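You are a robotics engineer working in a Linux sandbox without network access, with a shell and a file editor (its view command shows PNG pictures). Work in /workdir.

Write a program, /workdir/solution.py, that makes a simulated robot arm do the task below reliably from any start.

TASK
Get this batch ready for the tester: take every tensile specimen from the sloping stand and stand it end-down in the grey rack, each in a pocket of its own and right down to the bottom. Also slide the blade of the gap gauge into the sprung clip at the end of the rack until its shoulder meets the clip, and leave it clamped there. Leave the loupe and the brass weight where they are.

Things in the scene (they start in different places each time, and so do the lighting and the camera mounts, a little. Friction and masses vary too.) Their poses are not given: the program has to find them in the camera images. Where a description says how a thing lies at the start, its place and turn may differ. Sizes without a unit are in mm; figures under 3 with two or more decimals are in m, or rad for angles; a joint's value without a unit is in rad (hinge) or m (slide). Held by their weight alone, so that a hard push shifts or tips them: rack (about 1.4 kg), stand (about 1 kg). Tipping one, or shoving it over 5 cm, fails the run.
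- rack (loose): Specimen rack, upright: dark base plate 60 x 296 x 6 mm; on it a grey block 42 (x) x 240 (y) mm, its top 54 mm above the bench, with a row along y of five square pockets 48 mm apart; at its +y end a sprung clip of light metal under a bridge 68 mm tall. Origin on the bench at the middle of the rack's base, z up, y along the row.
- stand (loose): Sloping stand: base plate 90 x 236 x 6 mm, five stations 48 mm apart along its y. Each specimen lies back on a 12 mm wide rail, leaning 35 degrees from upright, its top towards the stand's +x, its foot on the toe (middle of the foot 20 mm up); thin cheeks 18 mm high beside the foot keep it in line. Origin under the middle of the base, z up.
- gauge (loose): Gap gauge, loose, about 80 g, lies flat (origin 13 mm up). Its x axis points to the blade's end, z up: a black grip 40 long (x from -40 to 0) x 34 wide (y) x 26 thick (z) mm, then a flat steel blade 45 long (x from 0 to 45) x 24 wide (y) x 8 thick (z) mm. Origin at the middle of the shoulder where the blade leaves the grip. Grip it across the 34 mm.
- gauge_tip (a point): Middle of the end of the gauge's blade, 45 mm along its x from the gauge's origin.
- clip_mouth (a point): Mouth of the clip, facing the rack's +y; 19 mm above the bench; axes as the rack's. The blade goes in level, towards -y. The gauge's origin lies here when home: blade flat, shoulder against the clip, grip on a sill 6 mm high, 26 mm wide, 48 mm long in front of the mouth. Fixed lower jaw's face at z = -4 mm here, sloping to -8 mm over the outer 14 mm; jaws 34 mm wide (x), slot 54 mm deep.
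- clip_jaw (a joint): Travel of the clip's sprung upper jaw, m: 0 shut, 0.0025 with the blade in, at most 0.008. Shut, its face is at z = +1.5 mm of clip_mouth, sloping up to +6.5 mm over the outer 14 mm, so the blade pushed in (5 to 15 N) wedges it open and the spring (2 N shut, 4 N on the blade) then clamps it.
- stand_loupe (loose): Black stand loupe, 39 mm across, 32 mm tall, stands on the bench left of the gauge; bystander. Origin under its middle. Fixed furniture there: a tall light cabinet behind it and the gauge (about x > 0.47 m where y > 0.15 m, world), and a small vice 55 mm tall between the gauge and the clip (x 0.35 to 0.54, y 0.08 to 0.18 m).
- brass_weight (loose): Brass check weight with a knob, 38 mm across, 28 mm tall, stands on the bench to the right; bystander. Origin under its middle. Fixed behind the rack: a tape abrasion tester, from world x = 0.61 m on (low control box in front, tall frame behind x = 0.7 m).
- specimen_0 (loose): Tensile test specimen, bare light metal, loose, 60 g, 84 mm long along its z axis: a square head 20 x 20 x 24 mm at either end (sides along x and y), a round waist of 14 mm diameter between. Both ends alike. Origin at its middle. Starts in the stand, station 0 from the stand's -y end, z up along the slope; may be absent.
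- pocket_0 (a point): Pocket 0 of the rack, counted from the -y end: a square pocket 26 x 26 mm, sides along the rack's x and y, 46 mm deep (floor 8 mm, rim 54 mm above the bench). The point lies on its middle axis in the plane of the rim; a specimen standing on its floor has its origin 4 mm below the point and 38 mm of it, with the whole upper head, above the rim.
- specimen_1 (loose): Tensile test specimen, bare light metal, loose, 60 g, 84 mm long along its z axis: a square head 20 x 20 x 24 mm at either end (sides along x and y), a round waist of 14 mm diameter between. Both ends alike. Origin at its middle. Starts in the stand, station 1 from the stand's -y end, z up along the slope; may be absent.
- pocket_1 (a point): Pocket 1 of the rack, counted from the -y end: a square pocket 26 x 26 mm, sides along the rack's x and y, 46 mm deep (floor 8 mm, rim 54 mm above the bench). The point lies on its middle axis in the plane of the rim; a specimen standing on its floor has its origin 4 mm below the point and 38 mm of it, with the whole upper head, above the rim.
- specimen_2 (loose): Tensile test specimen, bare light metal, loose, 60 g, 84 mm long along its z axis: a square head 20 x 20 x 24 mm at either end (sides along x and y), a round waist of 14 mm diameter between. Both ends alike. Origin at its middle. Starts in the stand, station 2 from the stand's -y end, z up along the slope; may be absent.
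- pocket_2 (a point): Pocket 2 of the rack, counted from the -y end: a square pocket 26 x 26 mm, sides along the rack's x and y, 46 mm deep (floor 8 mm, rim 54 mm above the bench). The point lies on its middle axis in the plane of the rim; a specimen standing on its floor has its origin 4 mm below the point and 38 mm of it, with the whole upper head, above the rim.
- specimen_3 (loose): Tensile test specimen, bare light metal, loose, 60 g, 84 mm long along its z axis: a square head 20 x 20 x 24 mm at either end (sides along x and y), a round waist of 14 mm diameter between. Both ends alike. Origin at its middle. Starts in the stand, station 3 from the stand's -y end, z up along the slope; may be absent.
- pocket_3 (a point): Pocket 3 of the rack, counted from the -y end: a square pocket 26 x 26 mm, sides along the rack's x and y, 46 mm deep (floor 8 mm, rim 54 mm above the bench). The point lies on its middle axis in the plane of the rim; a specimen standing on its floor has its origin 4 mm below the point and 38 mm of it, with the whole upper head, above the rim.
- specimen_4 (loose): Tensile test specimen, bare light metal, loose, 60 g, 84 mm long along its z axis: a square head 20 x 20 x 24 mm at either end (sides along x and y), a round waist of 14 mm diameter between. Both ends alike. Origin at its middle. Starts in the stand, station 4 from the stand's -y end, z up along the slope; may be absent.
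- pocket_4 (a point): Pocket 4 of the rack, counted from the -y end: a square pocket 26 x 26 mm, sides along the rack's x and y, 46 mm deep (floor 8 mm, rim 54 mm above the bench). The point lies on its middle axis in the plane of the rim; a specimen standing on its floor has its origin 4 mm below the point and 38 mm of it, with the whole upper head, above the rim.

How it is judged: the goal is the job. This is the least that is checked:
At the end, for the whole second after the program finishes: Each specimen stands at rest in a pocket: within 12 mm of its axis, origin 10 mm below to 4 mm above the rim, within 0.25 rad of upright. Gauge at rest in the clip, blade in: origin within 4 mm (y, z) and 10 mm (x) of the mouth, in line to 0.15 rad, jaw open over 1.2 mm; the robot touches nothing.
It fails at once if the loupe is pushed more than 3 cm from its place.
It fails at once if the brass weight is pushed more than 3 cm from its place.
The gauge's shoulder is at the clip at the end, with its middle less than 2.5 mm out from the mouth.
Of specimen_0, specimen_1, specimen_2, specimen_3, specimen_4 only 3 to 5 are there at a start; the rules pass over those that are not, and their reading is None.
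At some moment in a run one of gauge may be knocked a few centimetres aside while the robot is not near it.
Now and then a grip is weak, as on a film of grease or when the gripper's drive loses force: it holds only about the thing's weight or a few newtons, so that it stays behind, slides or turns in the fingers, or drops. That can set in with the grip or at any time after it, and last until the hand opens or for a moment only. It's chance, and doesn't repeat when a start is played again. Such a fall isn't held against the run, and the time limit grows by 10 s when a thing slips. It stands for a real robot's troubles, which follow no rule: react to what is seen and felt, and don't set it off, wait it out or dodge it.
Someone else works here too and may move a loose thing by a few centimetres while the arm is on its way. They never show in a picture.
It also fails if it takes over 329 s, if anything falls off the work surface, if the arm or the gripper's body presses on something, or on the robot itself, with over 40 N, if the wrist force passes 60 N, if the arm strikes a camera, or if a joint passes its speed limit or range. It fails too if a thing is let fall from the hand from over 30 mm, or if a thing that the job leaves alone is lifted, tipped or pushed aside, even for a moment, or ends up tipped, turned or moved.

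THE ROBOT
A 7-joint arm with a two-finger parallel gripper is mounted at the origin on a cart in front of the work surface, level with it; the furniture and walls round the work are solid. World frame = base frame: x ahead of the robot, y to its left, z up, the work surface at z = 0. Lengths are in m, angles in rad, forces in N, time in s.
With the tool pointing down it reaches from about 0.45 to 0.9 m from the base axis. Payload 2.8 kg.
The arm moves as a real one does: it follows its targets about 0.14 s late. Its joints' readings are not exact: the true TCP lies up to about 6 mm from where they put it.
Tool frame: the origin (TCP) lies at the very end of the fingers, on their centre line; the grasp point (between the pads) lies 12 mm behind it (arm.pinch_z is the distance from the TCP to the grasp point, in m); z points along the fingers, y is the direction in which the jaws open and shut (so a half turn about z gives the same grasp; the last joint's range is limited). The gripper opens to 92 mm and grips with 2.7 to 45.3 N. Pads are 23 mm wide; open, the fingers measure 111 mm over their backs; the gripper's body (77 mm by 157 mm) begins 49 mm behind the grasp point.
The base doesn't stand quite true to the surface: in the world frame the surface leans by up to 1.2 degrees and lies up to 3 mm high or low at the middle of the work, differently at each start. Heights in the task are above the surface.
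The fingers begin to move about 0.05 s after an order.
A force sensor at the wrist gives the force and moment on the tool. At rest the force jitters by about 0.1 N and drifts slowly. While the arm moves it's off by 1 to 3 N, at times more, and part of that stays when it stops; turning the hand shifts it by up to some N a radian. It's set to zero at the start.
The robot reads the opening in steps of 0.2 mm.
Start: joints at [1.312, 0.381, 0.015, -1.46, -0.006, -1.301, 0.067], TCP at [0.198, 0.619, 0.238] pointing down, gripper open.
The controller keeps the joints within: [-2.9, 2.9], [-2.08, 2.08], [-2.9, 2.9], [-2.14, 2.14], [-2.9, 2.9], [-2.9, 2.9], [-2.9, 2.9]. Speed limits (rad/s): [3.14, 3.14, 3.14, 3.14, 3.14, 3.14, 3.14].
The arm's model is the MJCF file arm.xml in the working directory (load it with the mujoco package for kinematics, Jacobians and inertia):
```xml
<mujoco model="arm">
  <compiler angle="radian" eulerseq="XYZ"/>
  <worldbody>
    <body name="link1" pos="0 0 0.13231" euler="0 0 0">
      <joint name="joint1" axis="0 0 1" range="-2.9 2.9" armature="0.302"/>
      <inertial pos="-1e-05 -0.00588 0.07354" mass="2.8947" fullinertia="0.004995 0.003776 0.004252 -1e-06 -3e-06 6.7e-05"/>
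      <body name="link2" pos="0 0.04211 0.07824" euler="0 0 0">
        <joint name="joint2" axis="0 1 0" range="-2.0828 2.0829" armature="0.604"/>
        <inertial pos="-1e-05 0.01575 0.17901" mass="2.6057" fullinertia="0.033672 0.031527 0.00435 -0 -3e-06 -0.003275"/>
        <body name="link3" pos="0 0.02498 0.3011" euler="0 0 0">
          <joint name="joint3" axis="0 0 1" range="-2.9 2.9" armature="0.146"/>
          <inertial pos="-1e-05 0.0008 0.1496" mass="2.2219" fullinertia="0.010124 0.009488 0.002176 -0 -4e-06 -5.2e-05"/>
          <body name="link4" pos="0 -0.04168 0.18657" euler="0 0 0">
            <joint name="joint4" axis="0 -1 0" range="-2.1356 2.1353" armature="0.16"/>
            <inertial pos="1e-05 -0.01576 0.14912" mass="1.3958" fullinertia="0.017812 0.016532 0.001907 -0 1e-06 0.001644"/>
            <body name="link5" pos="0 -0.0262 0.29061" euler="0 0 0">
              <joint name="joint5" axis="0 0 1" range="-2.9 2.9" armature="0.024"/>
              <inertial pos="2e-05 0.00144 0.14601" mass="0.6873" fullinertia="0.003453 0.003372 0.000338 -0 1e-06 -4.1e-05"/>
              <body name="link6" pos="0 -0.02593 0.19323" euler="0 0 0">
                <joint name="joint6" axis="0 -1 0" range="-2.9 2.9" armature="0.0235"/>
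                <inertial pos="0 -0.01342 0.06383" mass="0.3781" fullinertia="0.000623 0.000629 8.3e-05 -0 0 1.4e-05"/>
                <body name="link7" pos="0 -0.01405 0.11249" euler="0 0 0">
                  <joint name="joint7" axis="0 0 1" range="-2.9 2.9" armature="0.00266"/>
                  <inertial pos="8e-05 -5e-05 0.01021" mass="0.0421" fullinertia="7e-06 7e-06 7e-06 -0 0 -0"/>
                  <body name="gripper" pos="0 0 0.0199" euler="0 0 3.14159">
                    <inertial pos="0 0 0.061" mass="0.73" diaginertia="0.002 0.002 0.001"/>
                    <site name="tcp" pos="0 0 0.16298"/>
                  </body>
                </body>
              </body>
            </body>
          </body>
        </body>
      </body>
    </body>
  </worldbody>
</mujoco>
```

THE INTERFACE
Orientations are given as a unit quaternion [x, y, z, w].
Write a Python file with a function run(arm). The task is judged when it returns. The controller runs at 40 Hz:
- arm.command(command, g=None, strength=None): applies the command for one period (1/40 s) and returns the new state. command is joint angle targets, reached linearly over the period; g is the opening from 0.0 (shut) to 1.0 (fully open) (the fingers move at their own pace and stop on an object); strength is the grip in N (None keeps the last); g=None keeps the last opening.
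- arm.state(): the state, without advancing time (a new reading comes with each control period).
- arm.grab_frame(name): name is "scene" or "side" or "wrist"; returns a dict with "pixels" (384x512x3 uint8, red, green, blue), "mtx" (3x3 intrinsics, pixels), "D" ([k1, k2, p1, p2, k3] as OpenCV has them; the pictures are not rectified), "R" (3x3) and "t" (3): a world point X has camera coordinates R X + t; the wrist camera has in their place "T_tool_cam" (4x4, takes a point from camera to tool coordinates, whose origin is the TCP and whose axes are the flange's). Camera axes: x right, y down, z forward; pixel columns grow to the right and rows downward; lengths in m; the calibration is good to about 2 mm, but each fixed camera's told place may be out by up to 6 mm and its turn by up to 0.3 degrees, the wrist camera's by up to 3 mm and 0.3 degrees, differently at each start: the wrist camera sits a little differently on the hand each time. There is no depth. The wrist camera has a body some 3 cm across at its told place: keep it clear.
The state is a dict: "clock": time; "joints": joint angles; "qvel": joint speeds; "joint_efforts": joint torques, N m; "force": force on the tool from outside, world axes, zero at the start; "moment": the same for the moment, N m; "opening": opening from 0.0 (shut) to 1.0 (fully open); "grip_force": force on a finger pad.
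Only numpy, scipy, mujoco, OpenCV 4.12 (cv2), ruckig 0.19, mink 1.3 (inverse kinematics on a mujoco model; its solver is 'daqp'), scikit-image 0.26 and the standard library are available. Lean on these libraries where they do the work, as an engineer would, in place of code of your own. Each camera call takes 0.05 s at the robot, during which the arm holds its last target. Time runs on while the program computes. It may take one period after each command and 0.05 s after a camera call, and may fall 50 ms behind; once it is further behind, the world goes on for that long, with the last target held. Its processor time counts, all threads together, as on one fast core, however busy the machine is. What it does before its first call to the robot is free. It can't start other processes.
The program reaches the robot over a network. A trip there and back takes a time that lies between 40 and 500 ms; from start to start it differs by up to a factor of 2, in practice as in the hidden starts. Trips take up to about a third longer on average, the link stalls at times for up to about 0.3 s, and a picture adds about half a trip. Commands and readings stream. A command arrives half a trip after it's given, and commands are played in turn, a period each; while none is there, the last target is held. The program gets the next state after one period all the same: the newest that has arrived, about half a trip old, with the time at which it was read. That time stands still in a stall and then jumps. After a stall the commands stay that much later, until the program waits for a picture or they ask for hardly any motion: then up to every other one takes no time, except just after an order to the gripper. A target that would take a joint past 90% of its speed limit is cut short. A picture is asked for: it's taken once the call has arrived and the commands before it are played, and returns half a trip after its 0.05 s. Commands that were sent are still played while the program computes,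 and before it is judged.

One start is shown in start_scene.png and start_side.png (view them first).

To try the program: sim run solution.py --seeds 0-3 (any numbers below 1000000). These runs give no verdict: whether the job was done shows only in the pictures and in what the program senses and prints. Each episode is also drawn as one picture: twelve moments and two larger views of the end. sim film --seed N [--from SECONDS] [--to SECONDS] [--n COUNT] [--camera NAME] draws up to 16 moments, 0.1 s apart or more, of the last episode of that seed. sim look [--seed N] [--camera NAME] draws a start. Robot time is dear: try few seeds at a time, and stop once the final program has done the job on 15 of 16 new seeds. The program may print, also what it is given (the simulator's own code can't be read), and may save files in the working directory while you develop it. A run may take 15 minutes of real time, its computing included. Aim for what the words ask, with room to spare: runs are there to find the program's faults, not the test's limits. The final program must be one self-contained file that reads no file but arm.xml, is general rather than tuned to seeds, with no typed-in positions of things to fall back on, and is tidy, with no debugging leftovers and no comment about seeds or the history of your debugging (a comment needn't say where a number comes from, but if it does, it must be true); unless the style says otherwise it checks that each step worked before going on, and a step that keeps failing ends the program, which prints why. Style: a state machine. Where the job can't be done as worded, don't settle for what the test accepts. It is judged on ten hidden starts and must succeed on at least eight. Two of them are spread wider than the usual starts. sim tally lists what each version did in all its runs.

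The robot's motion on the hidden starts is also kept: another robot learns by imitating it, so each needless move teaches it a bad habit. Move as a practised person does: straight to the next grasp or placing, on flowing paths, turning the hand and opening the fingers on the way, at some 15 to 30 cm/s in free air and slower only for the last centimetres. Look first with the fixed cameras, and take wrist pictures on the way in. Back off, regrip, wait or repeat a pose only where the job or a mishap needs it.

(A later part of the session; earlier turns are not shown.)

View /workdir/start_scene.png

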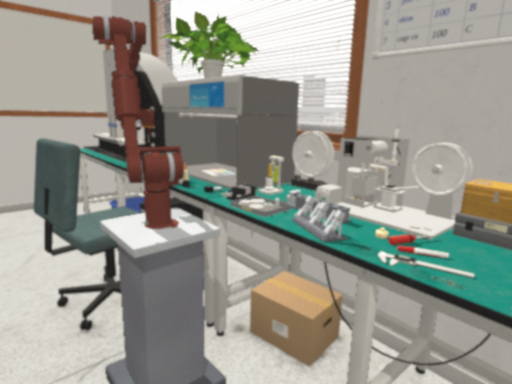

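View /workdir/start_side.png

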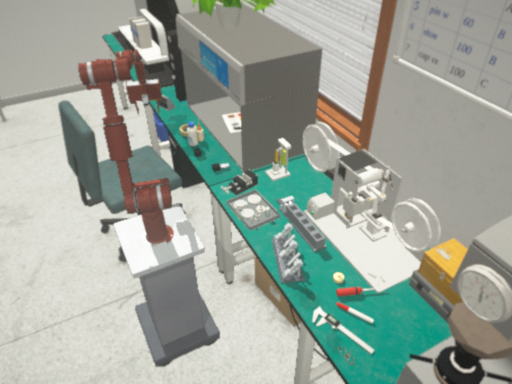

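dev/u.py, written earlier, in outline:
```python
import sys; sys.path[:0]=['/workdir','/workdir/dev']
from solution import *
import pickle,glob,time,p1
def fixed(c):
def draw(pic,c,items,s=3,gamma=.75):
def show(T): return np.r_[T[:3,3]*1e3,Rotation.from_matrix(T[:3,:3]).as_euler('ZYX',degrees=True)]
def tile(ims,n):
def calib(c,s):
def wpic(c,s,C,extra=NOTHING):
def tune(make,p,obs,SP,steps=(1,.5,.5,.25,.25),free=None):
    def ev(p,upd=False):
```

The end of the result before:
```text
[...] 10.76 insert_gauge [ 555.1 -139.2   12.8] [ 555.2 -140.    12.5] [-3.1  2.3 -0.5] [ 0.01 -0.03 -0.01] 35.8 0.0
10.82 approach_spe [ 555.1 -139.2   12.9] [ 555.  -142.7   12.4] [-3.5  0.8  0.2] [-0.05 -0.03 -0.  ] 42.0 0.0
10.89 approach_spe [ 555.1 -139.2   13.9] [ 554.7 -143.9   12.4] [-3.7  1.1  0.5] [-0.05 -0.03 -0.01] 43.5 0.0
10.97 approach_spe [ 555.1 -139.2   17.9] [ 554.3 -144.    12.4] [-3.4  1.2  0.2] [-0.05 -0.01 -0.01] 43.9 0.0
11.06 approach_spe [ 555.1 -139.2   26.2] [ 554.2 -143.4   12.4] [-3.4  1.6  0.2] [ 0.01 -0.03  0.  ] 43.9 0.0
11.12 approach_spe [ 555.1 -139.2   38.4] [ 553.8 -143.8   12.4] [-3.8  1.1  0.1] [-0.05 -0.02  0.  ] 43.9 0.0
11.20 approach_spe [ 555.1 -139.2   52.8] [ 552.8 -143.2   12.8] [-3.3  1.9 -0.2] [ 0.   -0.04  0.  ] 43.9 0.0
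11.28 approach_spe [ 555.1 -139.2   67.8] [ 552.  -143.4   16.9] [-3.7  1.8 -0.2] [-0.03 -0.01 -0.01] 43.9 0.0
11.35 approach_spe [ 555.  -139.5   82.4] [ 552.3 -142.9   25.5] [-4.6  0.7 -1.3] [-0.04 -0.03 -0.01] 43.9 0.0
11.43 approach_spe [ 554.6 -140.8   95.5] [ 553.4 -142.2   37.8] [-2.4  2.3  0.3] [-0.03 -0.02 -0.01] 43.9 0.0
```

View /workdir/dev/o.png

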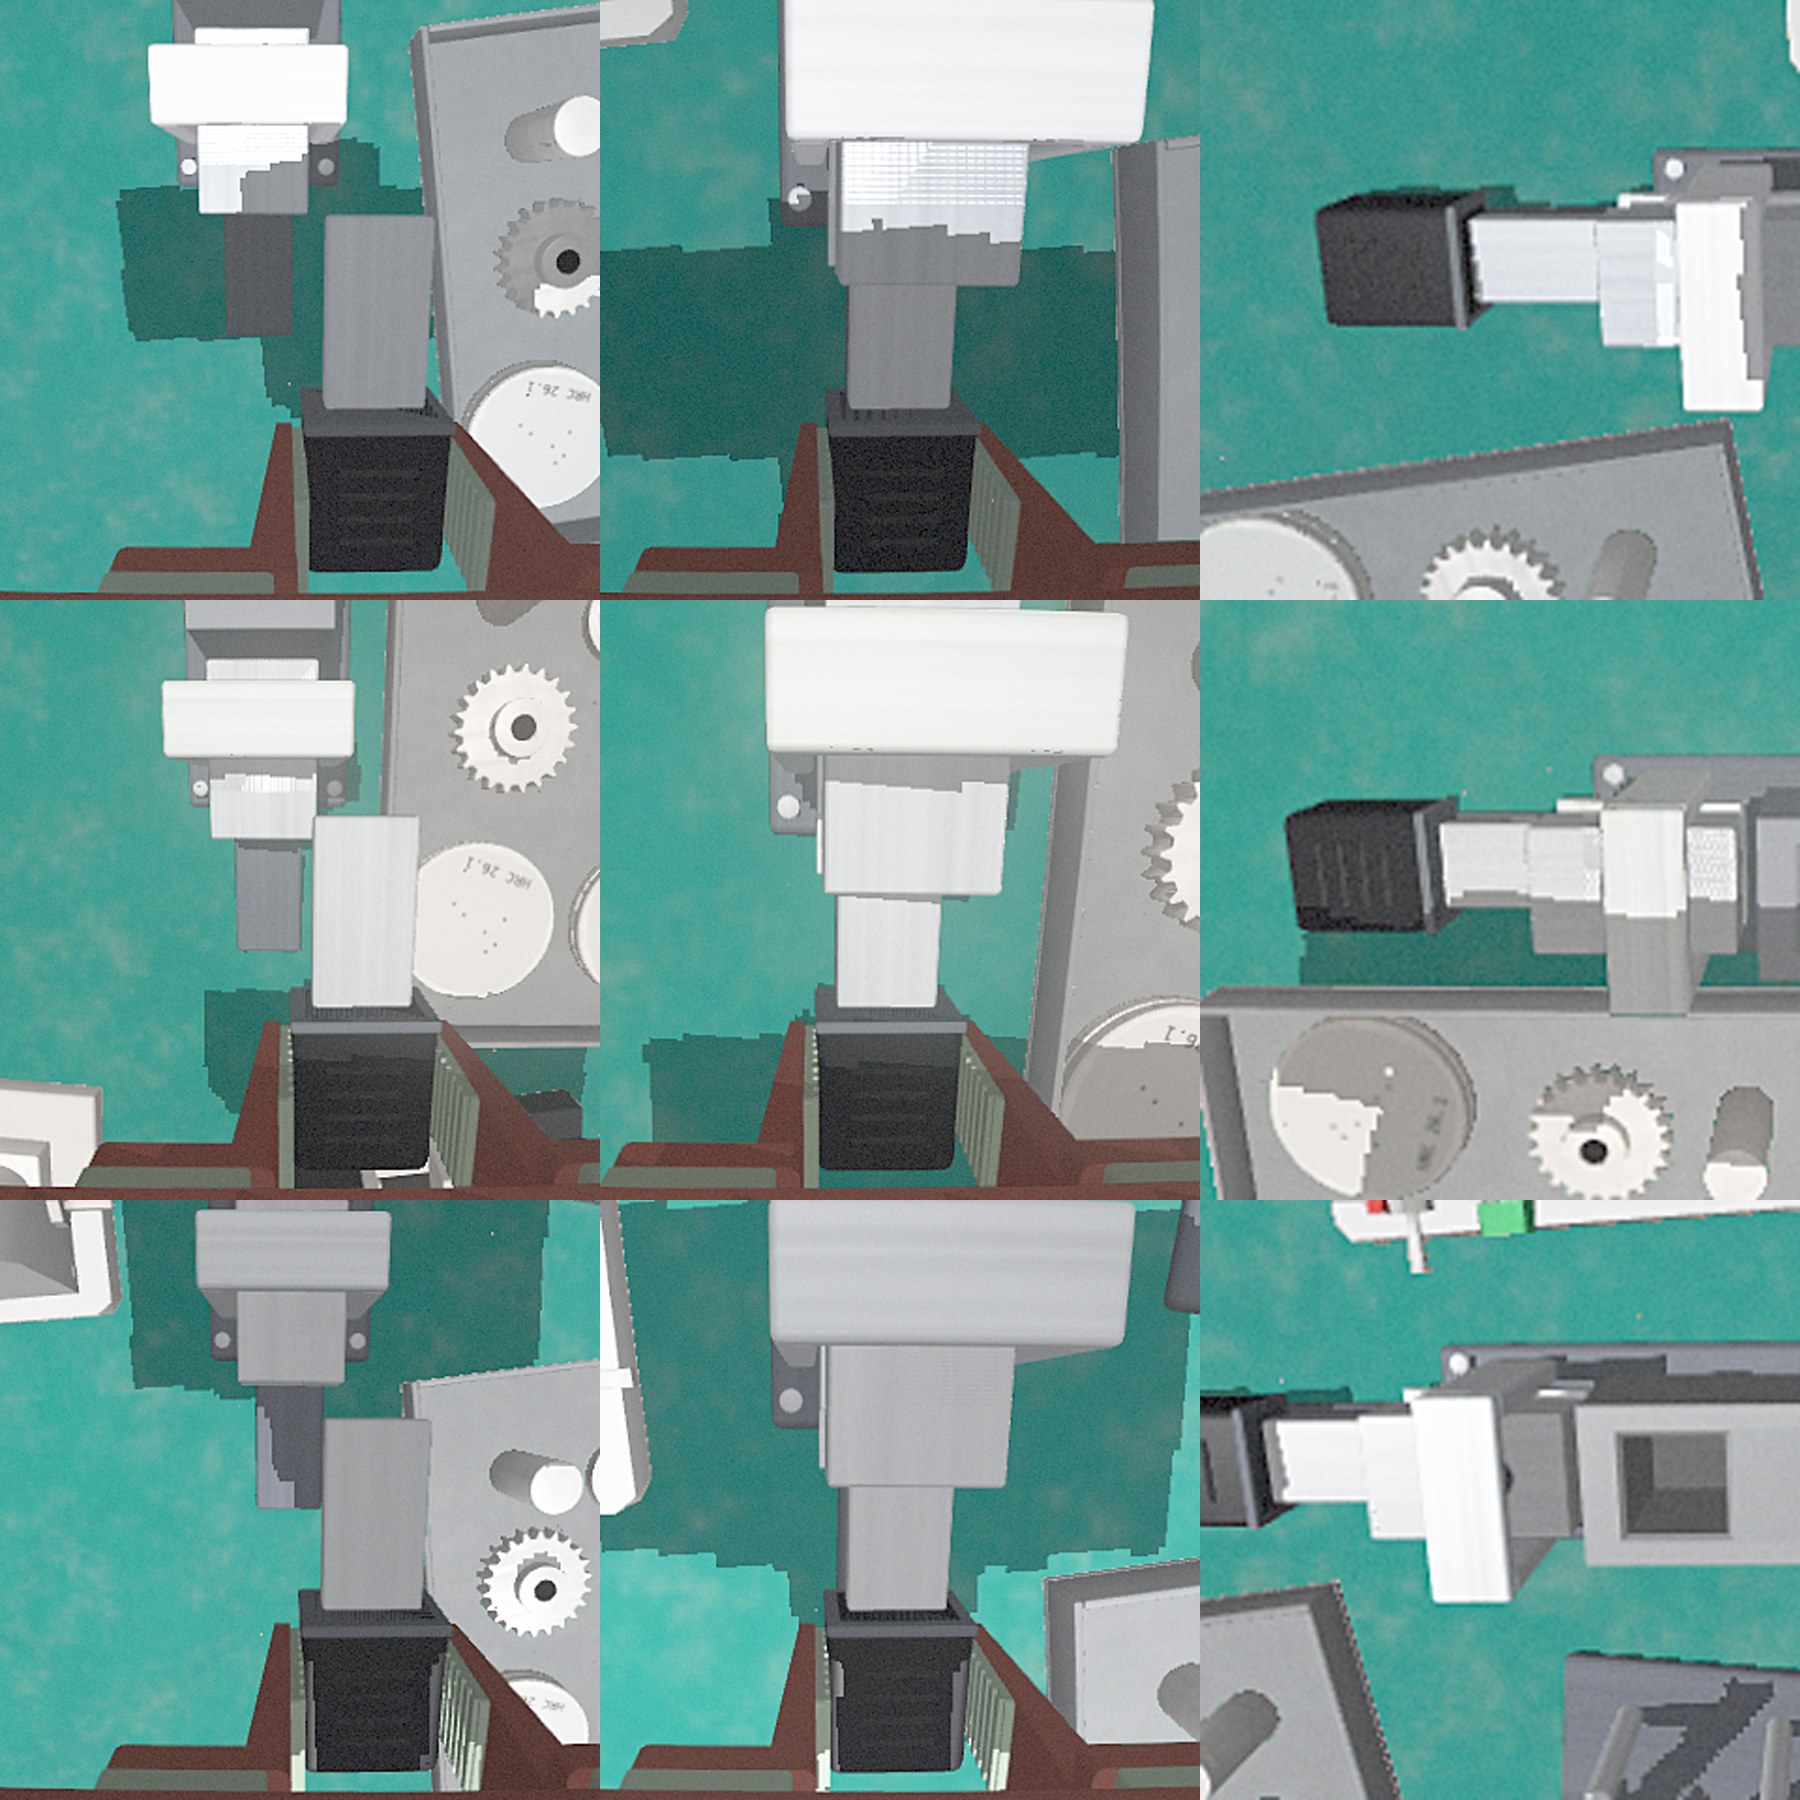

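```bash
cd /workdir; cat > dev/t5.py <<'E'
from u import *
SP=np.array([.02,.02,.005,.012,.012,.1]); O=[];CC=[]
def mk(p):
    uw,uz,ub,fy,fz,lw,lz,ly,b0,b1,bw,bz,sy,sw,ph,br,bk0,bk1,pw,rb=p
    base=union([box((-30,30),(-148,148),(0,6),radius=rb,spacing=5),box((-21,21),(bk0,bk1),(6,54),radius=0,spacing=4),
     box((-sw,sw),(150,sy),(0,6),spacing=2),box((-lw,lw),(104,ly),(6,lz),LIGHT,spacing=2),box((-bw,bw),(b0,b1),(bz,68),LIGHT,br,spacing=2),
     box((-bw,-pw),(b0,b1),(6,bz),LIGHT).plain(),box((pw,bw),(b0,b1),(6,bz),LIGHT).plain(),*[square_hole(ph).at(q@mm(z=4)) for q in POCKETS]])
    jaw=solid([(x,y,z) for x in(-uw,uw) for y,z in((144,uz),(144,21),(158,25.5),(fy,fz))],LIGHT,creases=False,spacing=2)+box((-uw,uw),(ub,144),(21,uz),LIGHT,creases=False,spacing=2)
    return lambda l:base+jaw.at(mm(z=l))
p=[17,27,104,157.5,31,18,12,158,112,132,26,62,206,13,13.5,1,-144,96,20,1.5]
for s in range(3):
    L=load(s); N=L['notes']; last=N[-1][3]
    for k in(2,3,5,7,len(L['frames'])-1):
        n,c,st,name=L['frames'][k]; note=[x for x in N if x[2]==k+1][0]; v=note[3]; X=p1.fk(st['joints'])
        ex=GAUGE.at(X@v['held']) if k<4 else union(SPECIMEN.at(v['rack']@T) for T in v['filled'].values())+GAUGE.at(v['rack']@HOME@mm(-31))
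        if name=='carry_specimen': ex=ex+SPECIMEN.at(X@v['held'])
        T=v['rack'] if k!=3 or s==0 else v['rack']@mm(y=-31)
        pic=wpic(c,st,note[4],ex); l=0 if k==2 else 2.4; sh=mk(p)(l)
        f=pic.refine(sh,T,SP,reaches=(8,6,4,3,2,2)); O.append((pic,f.pose,l)); CC.append(c)
p,st=tune(mk,p,O,SP,steps=(1,1,.5,.5))
ims=[]
for (pic,T0,l),T,c in zip(O,st,CC):
    f=pic.refine(mk(p)(l),T,SP,prior=T0); print(show(f.pose),show(f.pose@HOME)[:3],'%.2f'%f.support); ims.append(draw(pic,c,[(mk(p)(l),f.pose)],4))
cv2.imwrite('dev/o.png',tile([ims[0][:800,500:1400],ims[1][:800,700:1600],ims[11][:800,700:1600],ims[7][400:1200,300:1200]],2))
E
OMP_NUM_THREADS=1 python dev/t5.py
```

View /workdir/dev/o.png

```text
[  18.    27.   107.   153.5   32.    18.    12.   156.   112.   132.    26.    66.   206.    13.    13.5    1.  -144.    96.    19.    -1.5] -0.9382227742906182
Traceback (most recent call last):
  File "/workdir/dev/t5.py", line 20, in <module>
    p,st=tune(mk,p,O,SP,steps=(1,1,.5,.5))
         ~~~~^^^^^^^^^^^^^^^^^^^^^^^^^^^^^
  File "/workdir/dev/u.py", line 37, in tune
    q=p.copy();q[j]+=s;c=ev(q)
                         ~~^^^
  File "/workdir/dev/u.py", line 25, in ev
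    cost=[];base=make(p)
                 ~~~~^^^
  File "/workdir/dev/t5.py", line 6, in mk
    box((-sw,sw),(150,sy),(0,6),spacing=2),box((-lw,lw),(104,ly),(6,lz),LIGHT,spacing=2),box((-bw,bw),(b0,b1),(bz,68),LIGHT,br,spacing=2),
                                                                                         ~~~^^^^^^^^^^^^^^^^^^^^^^^^^^^^^^^^^^^^^^^^^^^^^
  File "/workdir/solution.py", line 144, in box
    return solid(list(itertools.product(x, y, z)), tone, radius, **kwargs)
  File "/workdir/solution.py", line 131, in solid
    hull = ConvexHull(corners)
  File "scipy/spatial/_qhull.pyx", line 2492, in scipy.spatial._qhull.ConvexHull.__init__
  File "scipy/spatial/_qhull.pyx", line 356, in scipy.spatial._qhull._Qhull.__init__
scipy.spatial._qhull.QhullError: QH6154 Qhull precision error: Initial simplex is flat (facet 1 is coplanar with the interior point)

While executing:  | qhull i Qt
Options selected for Qhull 2020.2.r 2020/08/31:
  run-id 757692890  incidence  Qtriangulate  _pre-merge  _zero-centrum
  _max-width 0.052  Error-roundoff 1.8e-16  _one-merge 1.3e-15
  _near-inside 6.3e-15  Visible-distance 3.6e-16  U-max-coplanar 3.6e-16
  Width-outside 7.3e-16  _wide-facet 2.2e-15  _maxoutside 1.5e-15

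precision problems (corrected unless 'Q0' or an error)
      2 degenerate hyperplanes recomputed with gaussian elimination
      2 nearly singular or axis-parallel hyperplanes
      2 zero divisors during back substitute
      3 zero divisors during gaussian elimination

The input to qhull appears to be less than 3 dimensional, or a
computation has overflowed.

Qhull could not construct a clearly convex simplex from points:
- p1(v4): -0.026  0.11 0.068
- p2(v3): -0.026  0.13 0.068
- p4(v2): 0.026  0.11 0.068
- p0(v1): -0.026  0.11 0.068

The center point is coplanar with a facet, or a vertex is coplanar
with a neighboring facet.  The maximum round off error for
computing distances is 1.8e-16.  The center point, facets and distances
to the center point are as follows:

center point   -0.013    0.117    0.068

facet p2 p4 p0 distance=    0
facet p1 p4 p0 distance= -0.005
facet p1 p2 p0 distance= -0.013
facet p1 p2 p4 distance=    0

These points either have a maximum or minimum x-coordinate, or
they maximize the determinant for k coordinates.  Trial points
are first selected from points that maximize a coordinate.

The min and max coordinates for each dimension are:
  0:    -0.026     0.026  difference= 0.052
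  1:     0.112     0.132  difference= 0.02
  2:     0.068     0.068  difference=    0

If the input should be full dimensional, you have several options that
may determine an initial simplex:
  - use 'QJ'  to joggle the input and make it full dimensional
  - use 'QbB' to scale the points to the unit cube
  - use 'QR0' to randomly rotate the input for different maximum points
  - use 'Qs'  to search all points for the initial simplex
  - use 'En'  to specify a maximum roundoff error less than 1.8e-16.
  - trace execution with 'T3' to see the determinant for each point.

If the input is lower dimensional:
  - use 'QJ' to joggle the input and make it full dimensional
  - use 'Qbk:0Bk:0' to delete coordinate k from the input.  You should
    pick the coordinate with the least range.  The hull will have the
    correct topology.
  - determine the flat containing the points, rotate the points
    into a coordinate plane, and delete the other coordinates.
  - add one or more points to make the input full dimensional.
```

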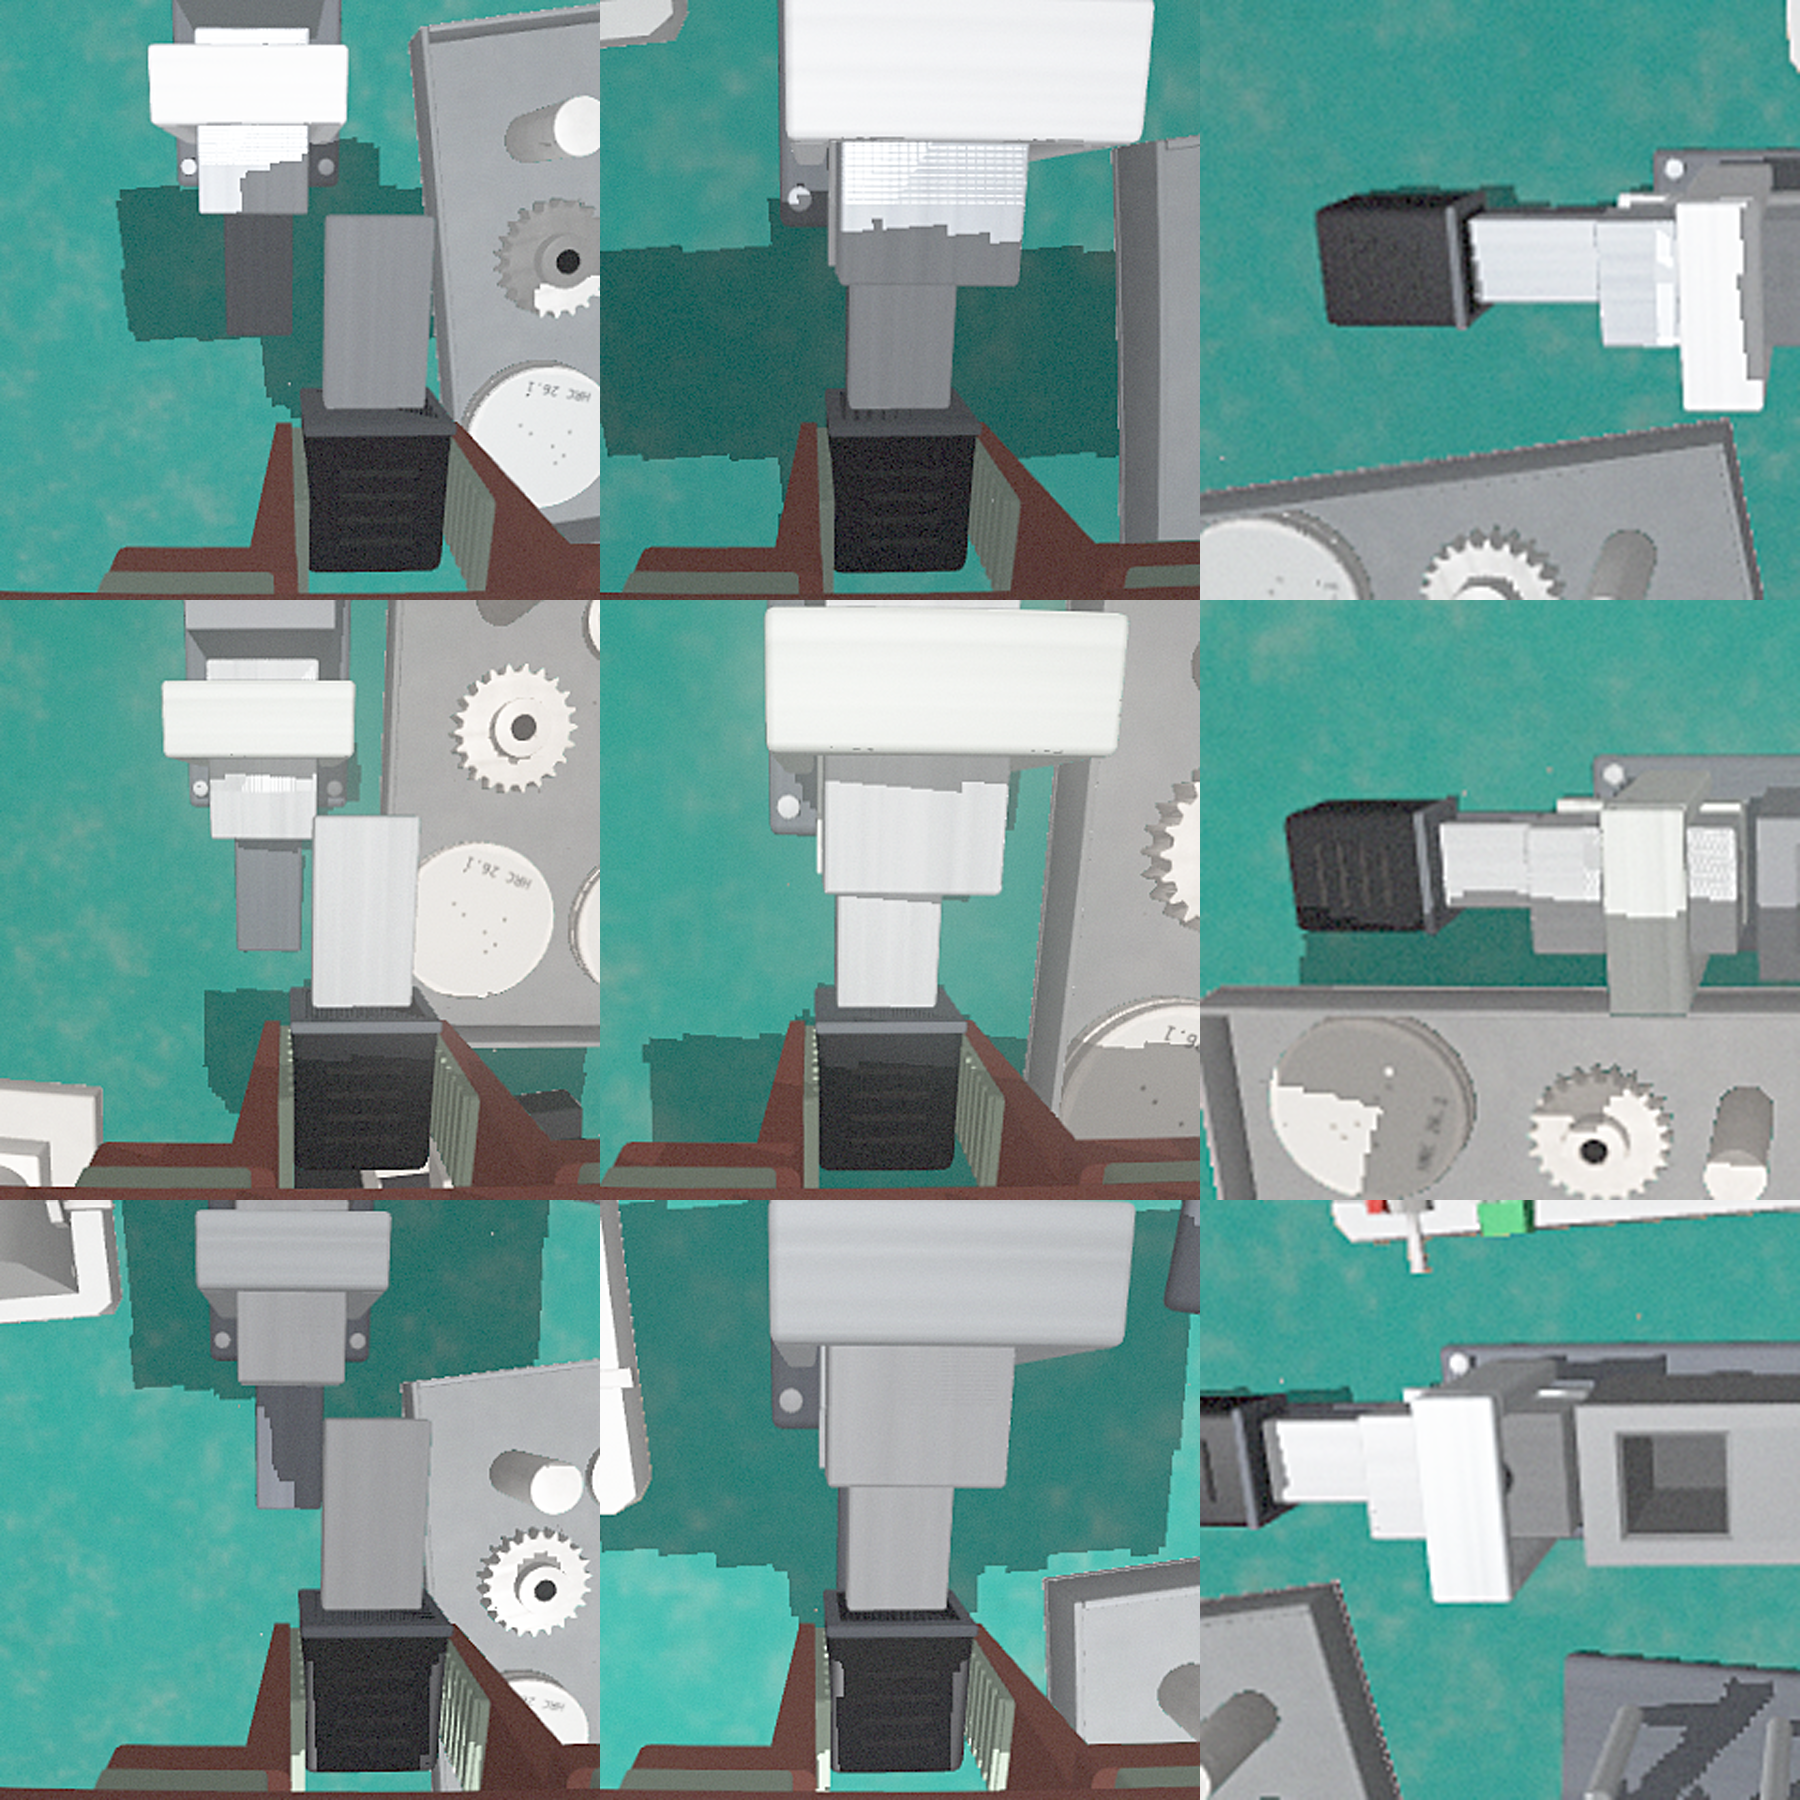

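```bash
cd /workdir; sed -i 's/radius=rb,spacing=5)/radius=rb,spacing=4,creases=False)/; s/(0,6),spacing=2)/(0,6),spacing=2,creases=False)/; s/LIGHT,br,spacing=2)/LIGHT,br,spacing=2,creases=False)/; s/(6,lz),LIGHT,spacing=2)/(6,lz),LIGHT,spacing=2,creases=False)/; s/steps=(1,1,.5,.5))/steps=(1,1,.5,.5),free=[0,1,2,3,4,5,6,7,8,9,10,12,14,15,19])/; s/^p=\[17,27,104,157.5,31/p=[17,27,105,156,31/' dev/t5.py; OMP_NUM_THREADS=1 python dev/t5.py 2>&1 | tail -20
```

View /workdir/dev/o.png

```text
[  18.    27.   106.   158.    31.    18.    13.   156.   113.   132.    26.    62.   206.    13.    13.5    1.  -144.    96.    20.     1.5] -0.9284964079545706
[  18.    27.   106.   158.    32.    18.    15.   155.   113.   132.    26.    62.   206.    13.    13.5    1.  -144.    96.    20.     1.5] -0.9376538059182771
[  18.    27.   106.   158.    32.5   18.    15.   155.   113.   132.    26.    62.   206.5   13.    13.     1.  -144.    96.    20.     1.5] -0.9455285493115859
[  18.    27.   106.5  158.    32.5   18.    15.   156.   113.   132.    26.    62.   206.5   13.    13.     1.  -144.    96.    20.     1.5] -0.945002786867335
[ 558.74 -257.05    9.43   -4.49   -0.33   -1.25] [571.05 -99.16  24.97] 0.72
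[ 554.92 -286.38    3.71   -4.52   -0.45    0.24] [ 567.21 -128.94   23.36] 0.54
[ 553.09 -286.79    1.42   -4.5    -0.52    0.19] [ 565.3  -129.33   20.94] 0.74
[ 552.84 -286.38    2.82   -4.54   -0.08    0.03] [ 565.32 -128.88   21.91] 0.74
[ 552.79 -286.48    3.37   -4.54   -0.07    0.22] [ 565.26 -129.05   22.96] 0.81
[ 558.04 -186.56    3.25    4.1     0.59   -1.1 ] [546.88 -28.62  19.23] 0.66
[ 557.85 -216.07    0.87    3.79    0.72    0.13] [547.65 -58.44  20.22] 0.72
[ 556.44 -217.44   -0.07    4.11    0.57   -0.8 ] [545.25 -59.59  16.72] 0.80
[ 556.07 -217.62    1.35    3.98    0.88   -0.22] [545.38 -59.91  19.74] 0.83
[ 556.25 -217.02    1.6     4.01    0.93   -0.39] [545.47 -59.26  19.53] 0.86
[ 542.64 -314.6     2.48   -4.07   -0.42   -0.95] [ 553.76 -156.7    18.87] 0.80
[ 540.73 -346.07    0.29   -4.23   -0.29    0.05] [ 552.27 -188.51   19.43] 0.68
[ 541.38 -344.9    -1.53   -3.86   -0.38   -0.07] [ 551.89 -187.23   17.27] 0.72
[ 540.39 -345.84   -1.76   -4.1    -0.22    0.35] [ 551.6  -188.36   18.22] 0.78
[ 539.17 -346.25   -1.4    -4.06   -0.18    0.03] [ 550.3  -188.65   17.69] 0.81
```

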